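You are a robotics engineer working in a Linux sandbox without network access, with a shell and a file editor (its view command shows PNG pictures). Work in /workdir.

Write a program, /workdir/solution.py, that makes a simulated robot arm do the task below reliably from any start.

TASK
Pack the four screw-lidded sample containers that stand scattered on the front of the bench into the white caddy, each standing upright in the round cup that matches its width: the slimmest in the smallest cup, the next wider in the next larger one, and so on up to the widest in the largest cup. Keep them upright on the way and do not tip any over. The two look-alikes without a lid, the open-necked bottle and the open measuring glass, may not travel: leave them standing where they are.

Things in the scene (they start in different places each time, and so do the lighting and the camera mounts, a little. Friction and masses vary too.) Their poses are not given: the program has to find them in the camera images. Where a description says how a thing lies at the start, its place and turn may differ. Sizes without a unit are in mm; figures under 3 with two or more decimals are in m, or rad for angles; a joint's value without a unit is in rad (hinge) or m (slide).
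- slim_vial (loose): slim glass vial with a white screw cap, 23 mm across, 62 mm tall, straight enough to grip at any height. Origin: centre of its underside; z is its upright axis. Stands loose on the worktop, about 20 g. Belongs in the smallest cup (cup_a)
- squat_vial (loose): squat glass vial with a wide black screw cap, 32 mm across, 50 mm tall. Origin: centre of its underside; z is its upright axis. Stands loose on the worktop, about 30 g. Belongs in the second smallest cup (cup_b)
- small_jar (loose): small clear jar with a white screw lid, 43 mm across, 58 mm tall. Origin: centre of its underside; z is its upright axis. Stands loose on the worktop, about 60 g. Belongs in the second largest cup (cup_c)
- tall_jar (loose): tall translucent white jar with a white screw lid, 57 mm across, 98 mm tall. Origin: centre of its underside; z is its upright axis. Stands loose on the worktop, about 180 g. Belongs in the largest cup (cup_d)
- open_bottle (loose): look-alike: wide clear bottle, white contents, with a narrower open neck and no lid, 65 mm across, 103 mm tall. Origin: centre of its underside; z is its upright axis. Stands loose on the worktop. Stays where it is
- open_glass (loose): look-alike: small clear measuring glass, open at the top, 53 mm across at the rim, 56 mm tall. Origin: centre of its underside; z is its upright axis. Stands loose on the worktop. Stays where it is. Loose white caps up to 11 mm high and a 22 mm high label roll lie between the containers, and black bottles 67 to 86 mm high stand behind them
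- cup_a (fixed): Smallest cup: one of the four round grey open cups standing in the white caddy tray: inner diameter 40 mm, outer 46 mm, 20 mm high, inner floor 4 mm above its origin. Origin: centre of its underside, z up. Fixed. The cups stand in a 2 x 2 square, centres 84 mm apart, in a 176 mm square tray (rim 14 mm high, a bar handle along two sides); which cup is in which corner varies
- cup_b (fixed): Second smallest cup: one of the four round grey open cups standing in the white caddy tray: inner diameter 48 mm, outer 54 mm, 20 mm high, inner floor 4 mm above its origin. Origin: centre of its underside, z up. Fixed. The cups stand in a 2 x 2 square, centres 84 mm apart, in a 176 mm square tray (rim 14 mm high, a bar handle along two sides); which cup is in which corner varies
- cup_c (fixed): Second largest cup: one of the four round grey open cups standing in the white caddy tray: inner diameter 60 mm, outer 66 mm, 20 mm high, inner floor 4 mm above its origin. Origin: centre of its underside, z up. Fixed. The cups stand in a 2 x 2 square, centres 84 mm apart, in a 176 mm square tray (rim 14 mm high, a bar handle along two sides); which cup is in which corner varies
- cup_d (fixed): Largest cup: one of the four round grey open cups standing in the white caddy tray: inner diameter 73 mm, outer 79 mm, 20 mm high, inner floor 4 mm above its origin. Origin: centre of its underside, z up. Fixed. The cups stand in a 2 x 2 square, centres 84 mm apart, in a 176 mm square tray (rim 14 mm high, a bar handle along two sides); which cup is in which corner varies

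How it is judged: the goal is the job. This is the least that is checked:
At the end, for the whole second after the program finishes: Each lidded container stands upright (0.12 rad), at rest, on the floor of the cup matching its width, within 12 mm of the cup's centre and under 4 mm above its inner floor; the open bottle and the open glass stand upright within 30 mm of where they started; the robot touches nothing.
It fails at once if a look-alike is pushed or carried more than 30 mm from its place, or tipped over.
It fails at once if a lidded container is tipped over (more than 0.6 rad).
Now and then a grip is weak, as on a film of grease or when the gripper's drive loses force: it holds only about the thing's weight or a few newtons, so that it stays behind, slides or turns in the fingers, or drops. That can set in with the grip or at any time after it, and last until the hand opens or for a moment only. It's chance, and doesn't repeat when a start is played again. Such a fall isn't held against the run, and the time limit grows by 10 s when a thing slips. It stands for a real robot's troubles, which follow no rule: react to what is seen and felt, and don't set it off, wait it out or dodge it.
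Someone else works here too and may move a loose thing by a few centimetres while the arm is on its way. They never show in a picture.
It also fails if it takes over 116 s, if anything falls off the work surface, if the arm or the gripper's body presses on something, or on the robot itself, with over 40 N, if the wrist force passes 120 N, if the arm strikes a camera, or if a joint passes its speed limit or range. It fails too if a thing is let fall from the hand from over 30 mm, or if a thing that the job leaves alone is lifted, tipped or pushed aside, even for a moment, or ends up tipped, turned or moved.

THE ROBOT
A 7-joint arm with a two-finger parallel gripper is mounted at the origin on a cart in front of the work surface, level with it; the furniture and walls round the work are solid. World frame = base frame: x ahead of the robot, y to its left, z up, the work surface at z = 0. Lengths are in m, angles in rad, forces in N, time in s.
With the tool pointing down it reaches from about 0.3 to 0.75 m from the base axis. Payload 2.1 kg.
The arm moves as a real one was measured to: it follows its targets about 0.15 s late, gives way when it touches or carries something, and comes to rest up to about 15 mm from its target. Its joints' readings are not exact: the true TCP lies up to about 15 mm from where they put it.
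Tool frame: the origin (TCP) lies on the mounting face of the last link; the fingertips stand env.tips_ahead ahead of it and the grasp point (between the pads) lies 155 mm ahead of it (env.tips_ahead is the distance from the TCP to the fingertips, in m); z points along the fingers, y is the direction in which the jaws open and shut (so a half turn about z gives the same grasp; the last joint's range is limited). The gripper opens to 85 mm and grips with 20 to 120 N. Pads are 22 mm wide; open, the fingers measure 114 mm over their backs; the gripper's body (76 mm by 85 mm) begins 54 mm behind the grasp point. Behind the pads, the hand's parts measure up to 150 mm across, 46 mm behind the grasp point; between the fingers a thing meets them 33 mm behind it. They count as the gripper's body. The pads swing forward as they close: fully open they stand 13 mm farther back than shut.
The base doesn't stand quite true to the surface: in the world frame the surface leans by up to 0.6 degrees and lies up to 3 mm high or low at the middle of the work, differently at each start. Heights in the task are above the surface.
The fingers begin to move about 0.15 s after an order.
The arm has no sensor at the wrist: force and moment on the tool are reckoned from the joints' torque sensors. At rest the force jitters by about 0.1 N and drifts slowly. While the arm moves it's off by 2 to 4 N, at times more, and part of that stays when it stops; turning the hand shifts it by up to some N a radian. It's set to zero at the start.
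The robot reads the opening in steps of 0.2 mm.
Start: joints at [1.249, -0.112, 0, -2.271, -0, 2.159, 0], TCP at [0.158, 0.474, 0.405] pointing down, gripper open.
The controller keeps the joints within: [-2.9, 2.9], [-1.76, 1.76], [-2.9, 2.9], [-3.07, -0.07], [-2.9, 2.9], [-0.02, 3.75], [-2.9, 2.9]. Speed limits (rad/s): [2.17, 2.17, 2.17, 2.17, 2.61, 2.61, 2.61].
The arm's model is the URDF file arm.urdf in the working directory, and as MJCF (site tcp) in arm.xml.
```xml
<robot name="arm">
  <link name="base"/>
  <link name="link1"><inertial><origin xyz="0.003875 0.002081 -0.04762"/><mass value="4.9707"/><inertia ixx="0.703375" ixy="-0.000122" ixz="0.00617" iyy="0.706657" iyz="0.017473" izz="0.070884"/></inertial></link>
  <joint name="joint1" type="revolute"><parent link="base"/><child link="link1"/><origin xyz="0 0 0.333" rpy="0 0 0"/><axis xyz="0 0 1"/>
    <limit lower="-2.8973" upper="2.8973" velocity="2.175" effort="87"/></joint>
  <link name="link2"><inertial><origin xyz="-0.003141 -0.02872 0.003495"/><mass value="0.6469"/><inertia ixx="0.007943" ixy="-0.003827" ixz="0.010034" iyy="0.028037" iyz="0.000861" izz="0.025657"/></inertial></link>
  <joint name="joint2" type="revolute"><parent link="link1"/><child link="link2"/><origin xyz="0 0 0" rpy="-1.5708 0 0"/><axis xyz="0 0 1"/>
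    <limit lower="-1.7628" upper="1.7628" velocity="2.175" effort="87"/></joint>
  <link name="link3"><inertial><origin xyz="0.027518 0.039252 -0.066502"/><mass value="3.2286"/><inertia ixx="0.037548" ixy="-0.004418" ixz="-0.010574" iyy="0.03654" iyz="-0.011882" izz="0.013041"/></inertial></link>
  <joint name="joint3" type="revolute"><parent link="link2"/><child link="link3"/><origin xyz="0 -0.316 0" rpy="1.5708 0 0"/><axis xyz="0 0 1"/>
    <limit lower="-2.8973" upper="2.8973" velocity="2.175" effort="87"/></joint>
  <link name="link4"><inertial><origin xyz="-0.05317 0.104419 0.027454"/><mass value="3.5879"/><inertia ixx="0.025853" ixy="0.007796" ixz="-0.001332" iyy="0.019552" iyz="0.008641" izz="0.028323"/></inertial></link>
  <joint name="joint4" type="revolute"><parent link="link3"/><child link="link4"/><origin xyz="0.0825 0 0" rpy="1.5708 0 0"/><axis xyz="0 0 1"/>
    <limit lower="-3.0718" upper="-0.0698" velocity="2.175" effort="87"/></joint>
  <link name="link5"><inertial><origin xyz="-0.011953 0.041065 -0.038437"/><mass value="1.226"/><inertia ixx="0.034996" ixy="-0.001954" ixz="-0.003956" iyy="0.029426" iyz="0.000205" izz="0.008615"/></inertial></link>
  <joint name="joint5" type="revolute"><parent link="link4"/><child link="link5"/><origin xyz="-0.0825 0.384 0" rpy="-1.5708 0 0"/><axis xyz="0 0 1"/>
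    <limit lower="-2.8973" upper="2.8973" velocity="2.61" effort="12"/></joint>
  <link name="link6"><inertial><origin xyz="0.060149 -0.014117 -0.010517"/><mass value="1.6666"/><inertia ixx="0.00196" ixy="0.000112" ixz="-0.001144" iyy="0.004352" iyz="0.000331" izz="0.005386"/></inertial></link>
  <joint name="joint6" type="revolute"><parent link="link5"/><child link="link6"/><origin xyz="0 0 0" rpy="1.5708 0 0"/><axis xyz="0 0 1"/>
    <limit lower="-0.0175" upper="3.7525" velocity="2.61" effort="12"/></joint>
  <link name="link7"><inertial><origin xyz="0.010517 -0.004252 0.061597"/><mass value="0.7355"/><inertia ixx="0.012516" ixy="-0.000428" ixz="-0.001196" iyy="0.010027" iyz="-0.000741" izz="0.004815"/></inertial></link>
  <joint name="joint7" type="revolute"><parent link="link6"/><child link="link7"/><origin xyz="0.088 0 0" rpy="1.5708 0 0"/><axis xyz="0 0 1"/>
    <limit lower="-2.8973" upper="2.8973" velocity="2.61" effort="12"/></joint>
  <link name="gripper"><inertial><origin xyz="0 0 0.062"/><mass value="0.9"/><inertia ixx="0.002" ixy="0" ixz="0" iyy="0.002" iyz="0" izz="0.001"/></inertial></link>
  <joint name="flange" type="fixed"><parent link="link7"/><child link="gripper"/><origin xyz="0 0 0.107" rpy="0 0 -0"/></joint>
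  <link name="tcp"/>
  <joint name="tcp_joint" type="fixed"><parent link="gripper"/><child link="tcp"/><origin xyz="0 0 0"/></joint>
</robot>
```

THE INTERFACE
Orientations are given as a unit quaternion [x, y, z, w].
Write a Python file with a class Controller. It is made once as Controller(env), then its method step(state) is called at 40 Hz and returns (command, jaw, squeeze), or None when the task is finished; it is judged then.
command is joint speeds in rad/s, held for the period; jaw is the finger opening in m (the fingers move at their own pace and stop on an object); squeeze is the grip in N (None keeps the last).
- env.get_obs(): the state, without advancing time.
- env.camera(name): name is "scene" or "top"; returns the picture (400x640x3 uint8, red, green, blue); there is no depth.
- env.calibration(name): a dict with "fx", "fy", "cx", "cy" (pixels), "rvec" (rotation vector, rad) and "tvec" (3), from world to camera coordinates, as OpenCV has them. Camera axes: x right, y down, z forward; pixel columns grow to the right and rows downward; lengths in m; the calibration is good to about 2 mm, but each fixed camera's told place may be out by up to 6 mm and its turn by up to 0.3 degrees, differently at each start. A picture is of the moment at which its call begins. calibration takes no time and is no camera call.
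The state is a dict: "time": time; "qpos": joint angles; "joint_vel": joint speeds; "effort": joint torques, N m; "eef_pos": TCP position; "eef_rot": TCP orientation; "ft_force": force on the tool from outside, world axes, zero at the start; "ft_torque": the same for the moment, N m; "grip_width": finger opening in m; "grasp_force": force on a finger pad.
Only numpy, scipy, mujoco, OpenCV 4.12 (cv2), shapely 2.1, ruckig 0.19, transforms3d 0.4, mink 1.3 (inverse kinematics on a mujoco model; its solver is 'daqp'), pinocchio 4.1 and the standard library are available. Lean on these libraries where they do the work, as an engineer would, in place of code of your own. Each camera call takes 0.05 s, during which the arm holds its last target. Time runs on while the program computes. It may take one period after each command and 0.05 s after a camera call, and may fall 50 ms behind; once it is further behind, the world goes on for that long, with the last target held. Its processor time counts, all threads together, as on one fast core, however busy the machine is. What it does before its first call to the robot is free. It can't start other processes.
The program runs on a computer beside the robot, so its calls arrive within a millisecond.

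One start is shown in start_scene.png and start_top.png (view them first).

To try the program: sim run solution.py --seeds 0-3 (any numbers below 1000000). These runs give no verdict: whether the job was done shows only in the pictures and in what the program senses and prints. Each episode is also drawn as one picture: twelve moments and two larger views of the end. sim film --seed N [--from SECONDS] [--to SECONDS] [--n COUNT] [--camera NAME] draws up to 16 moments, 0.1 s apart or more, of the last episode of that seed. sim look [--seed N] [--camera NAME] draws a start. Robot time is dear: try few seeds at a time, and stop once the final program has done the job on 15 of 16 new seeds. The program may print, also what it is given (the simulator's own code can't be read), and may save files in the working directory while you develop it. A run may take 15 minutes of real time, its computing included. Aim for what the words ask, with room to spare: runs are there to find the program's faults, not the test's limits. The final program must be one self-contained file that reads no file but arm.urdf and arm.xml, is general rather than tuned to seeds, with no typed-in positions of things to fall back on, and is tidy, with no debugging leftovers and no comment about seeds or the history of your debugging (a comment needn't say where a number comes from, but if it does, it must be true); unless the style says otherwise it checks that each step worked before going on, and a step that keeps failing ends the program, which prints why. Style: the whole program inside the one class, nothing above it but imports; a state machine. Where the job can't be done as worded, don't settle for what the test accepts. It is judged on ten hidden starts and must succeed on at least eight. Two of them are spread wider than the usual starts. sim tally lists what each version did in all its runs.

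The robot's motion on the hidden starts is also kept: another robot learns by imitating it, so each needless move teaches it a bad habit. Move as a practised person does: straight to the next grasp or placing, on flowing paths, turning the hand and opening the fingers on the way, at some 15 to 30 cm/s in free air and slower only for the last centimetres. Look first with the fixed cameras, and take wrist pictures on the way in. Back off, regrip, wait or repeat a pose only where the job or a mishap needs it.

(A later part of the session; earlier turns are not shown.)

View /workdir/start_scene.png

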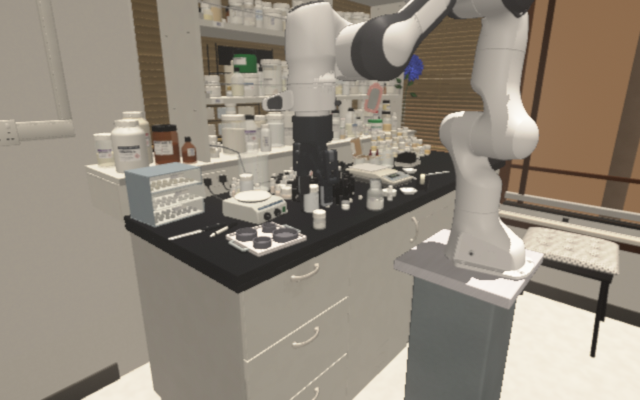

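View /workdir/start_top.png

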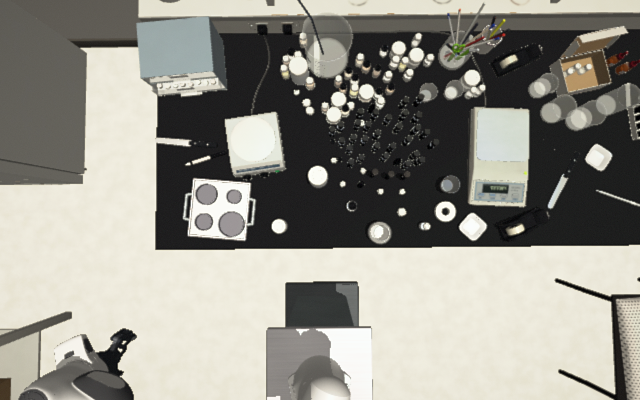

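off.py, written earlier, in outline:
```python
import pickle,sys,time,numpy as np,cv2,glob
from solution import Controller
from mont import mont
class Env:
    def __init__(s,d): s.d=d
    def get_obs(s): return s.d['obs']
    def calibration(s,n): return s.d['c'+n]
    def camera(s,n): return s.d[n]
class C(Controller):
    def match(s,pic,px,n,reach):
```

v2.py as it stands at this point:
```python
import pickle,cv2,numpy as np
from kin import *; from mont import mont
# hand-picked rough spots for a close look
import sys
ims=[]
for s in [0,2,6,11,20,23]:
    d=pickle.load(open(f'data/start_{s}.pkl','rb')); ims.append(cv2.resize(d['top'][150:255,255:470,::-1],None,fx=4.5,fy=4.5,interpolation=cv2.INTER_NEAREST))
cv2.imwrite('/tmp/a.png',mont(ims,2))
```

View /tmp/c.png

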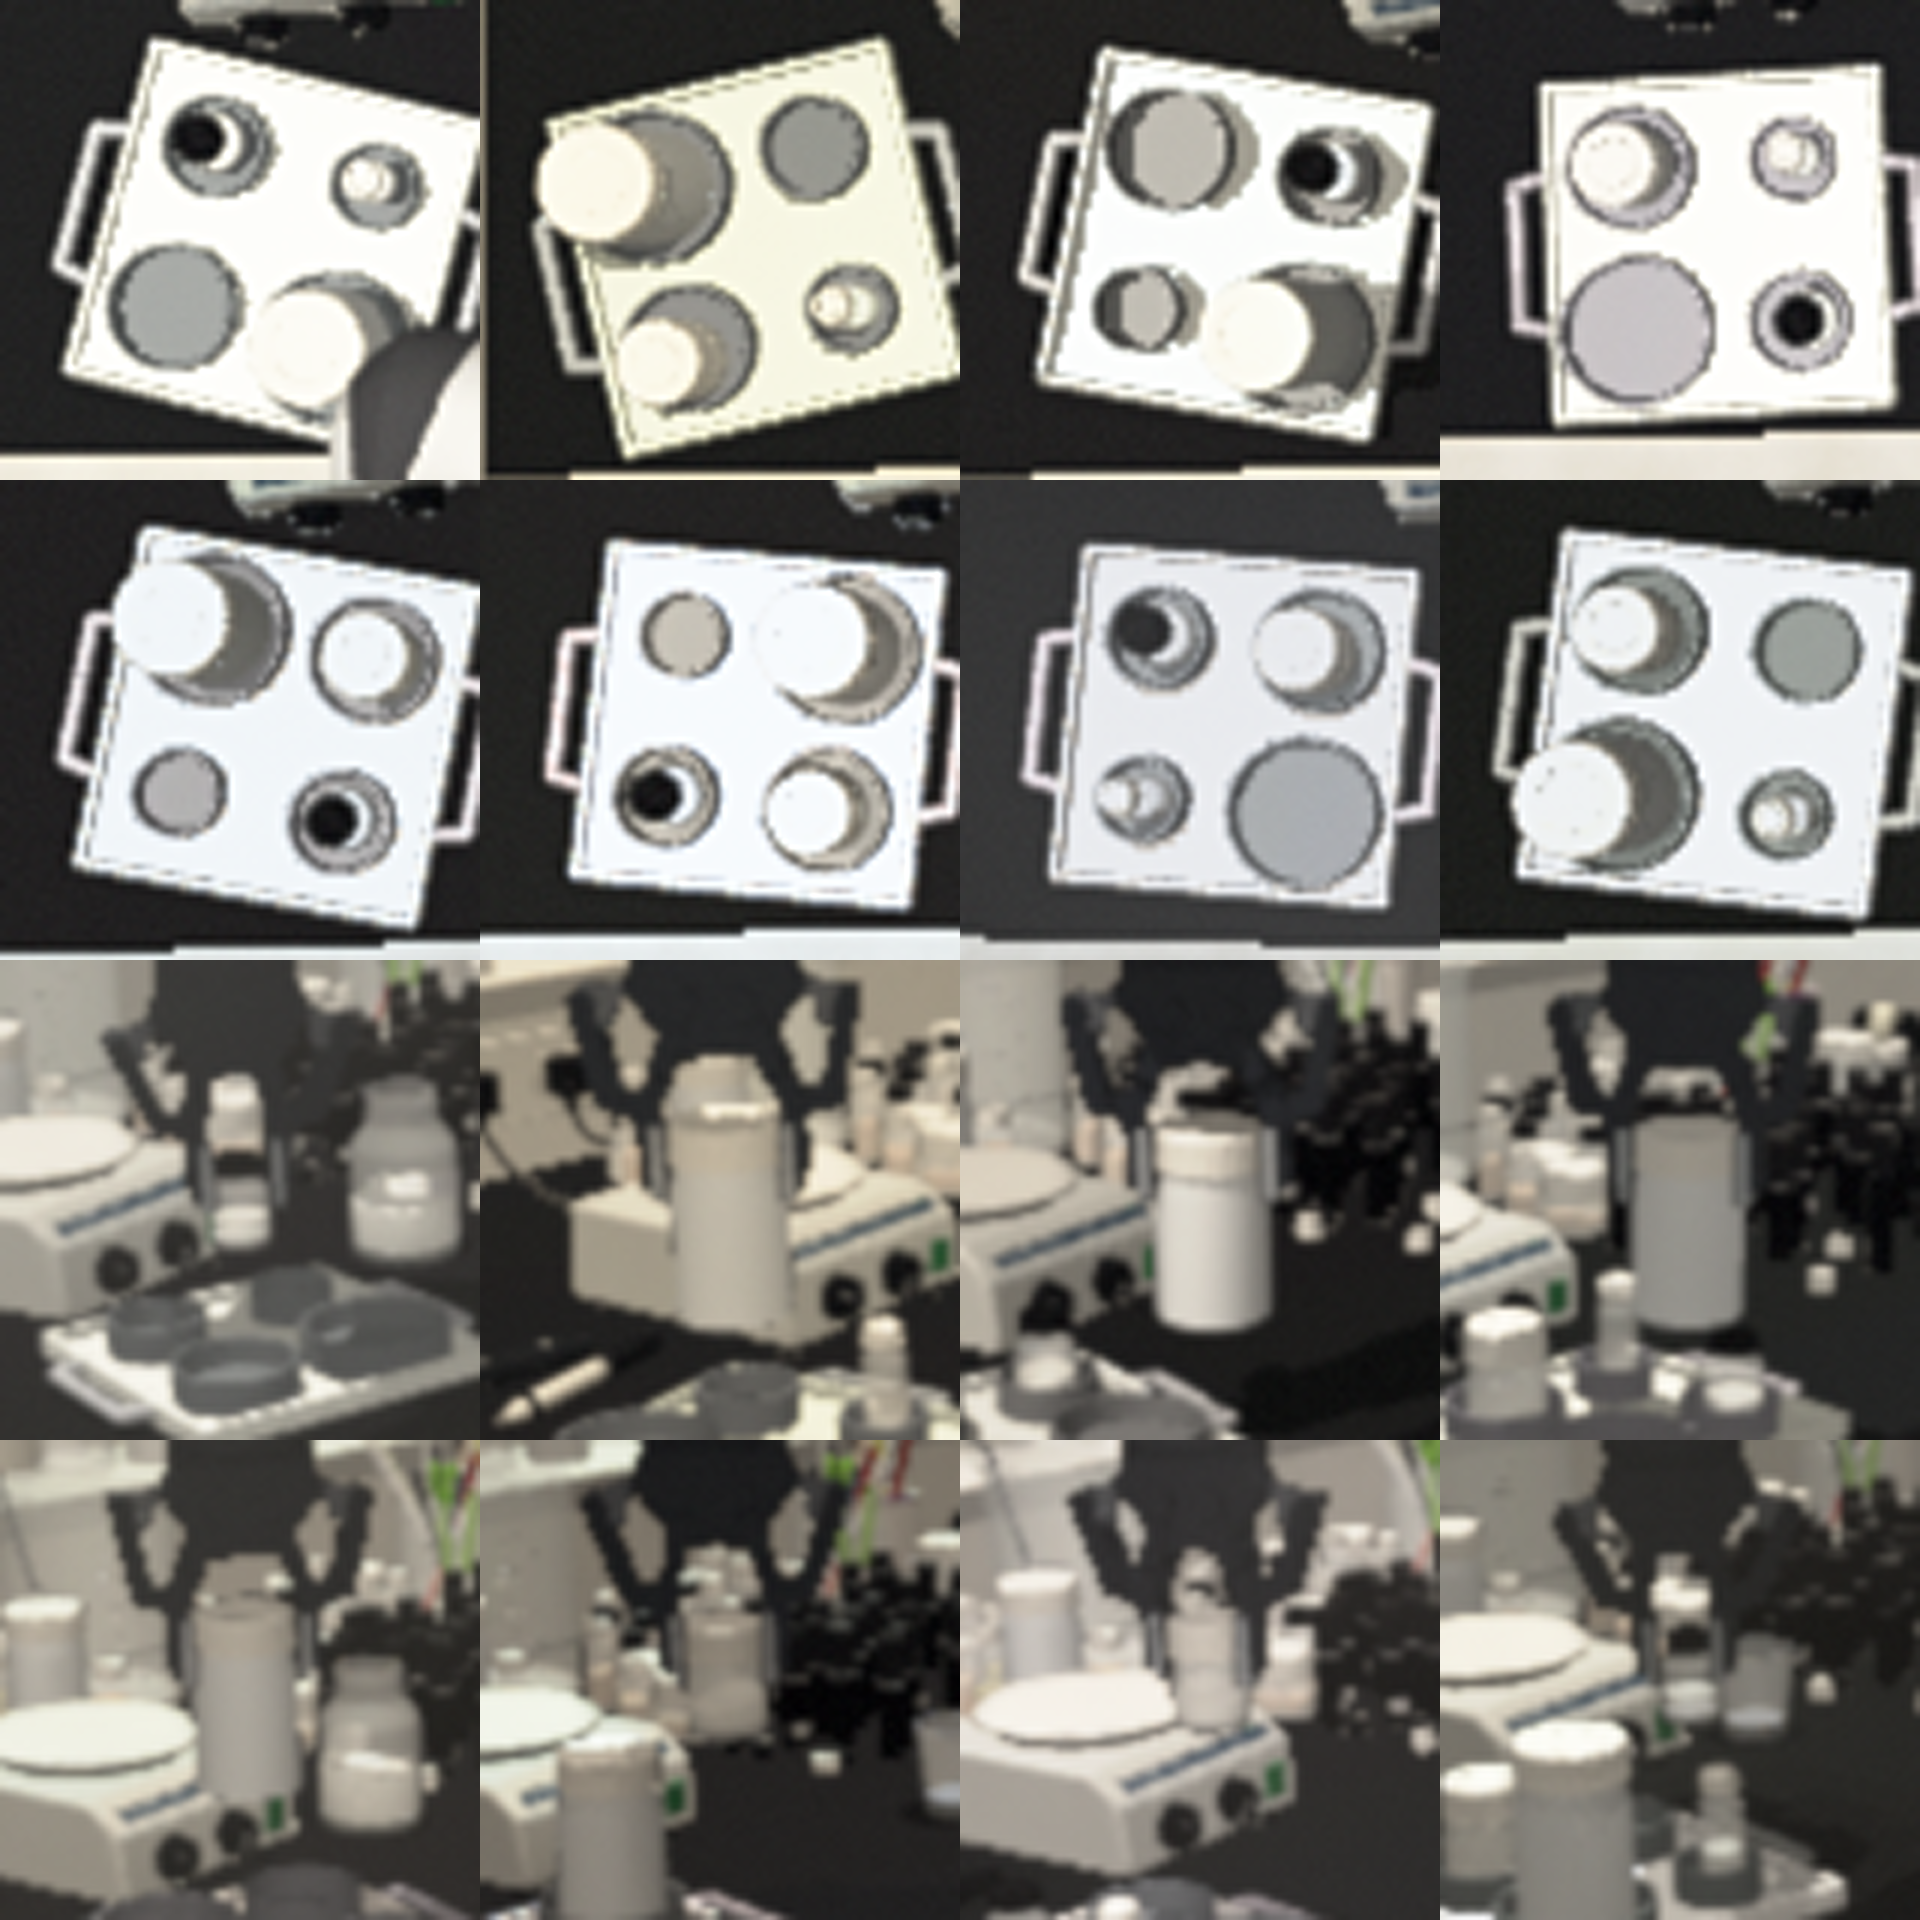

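```bash
cd /workdir; cat > show.py <<'E'
from off import *
ims=[]
for seed in map(int,sys.argv[1:]):
    c,d=load(seed); Z=2.2
    im=cv2.resize(d['top'][110:270,200:490,::-1],None,fx=Z,fy=Z,interpolation=cv2.INTER_CUBIC); T=lambda u:tuple(((u-[200,110]+.5)*Z).astype(int))
    for n,u in c.pixel.items(): cv2.putText(im,n.replace('open_','')[:4],T(u+[3,-3]),0,.45,(0,0,255),1)
    cv2.putText(im,str(seed),(5,20),0,.6,(0,255,0),1); ims.append(im)
cv2.imwrite('/tmp/a.png',mont(ims,3))
E
python show.py 122 166 187 140 207 143 107 112 184 110 106 151
```

View /tmp/a.png

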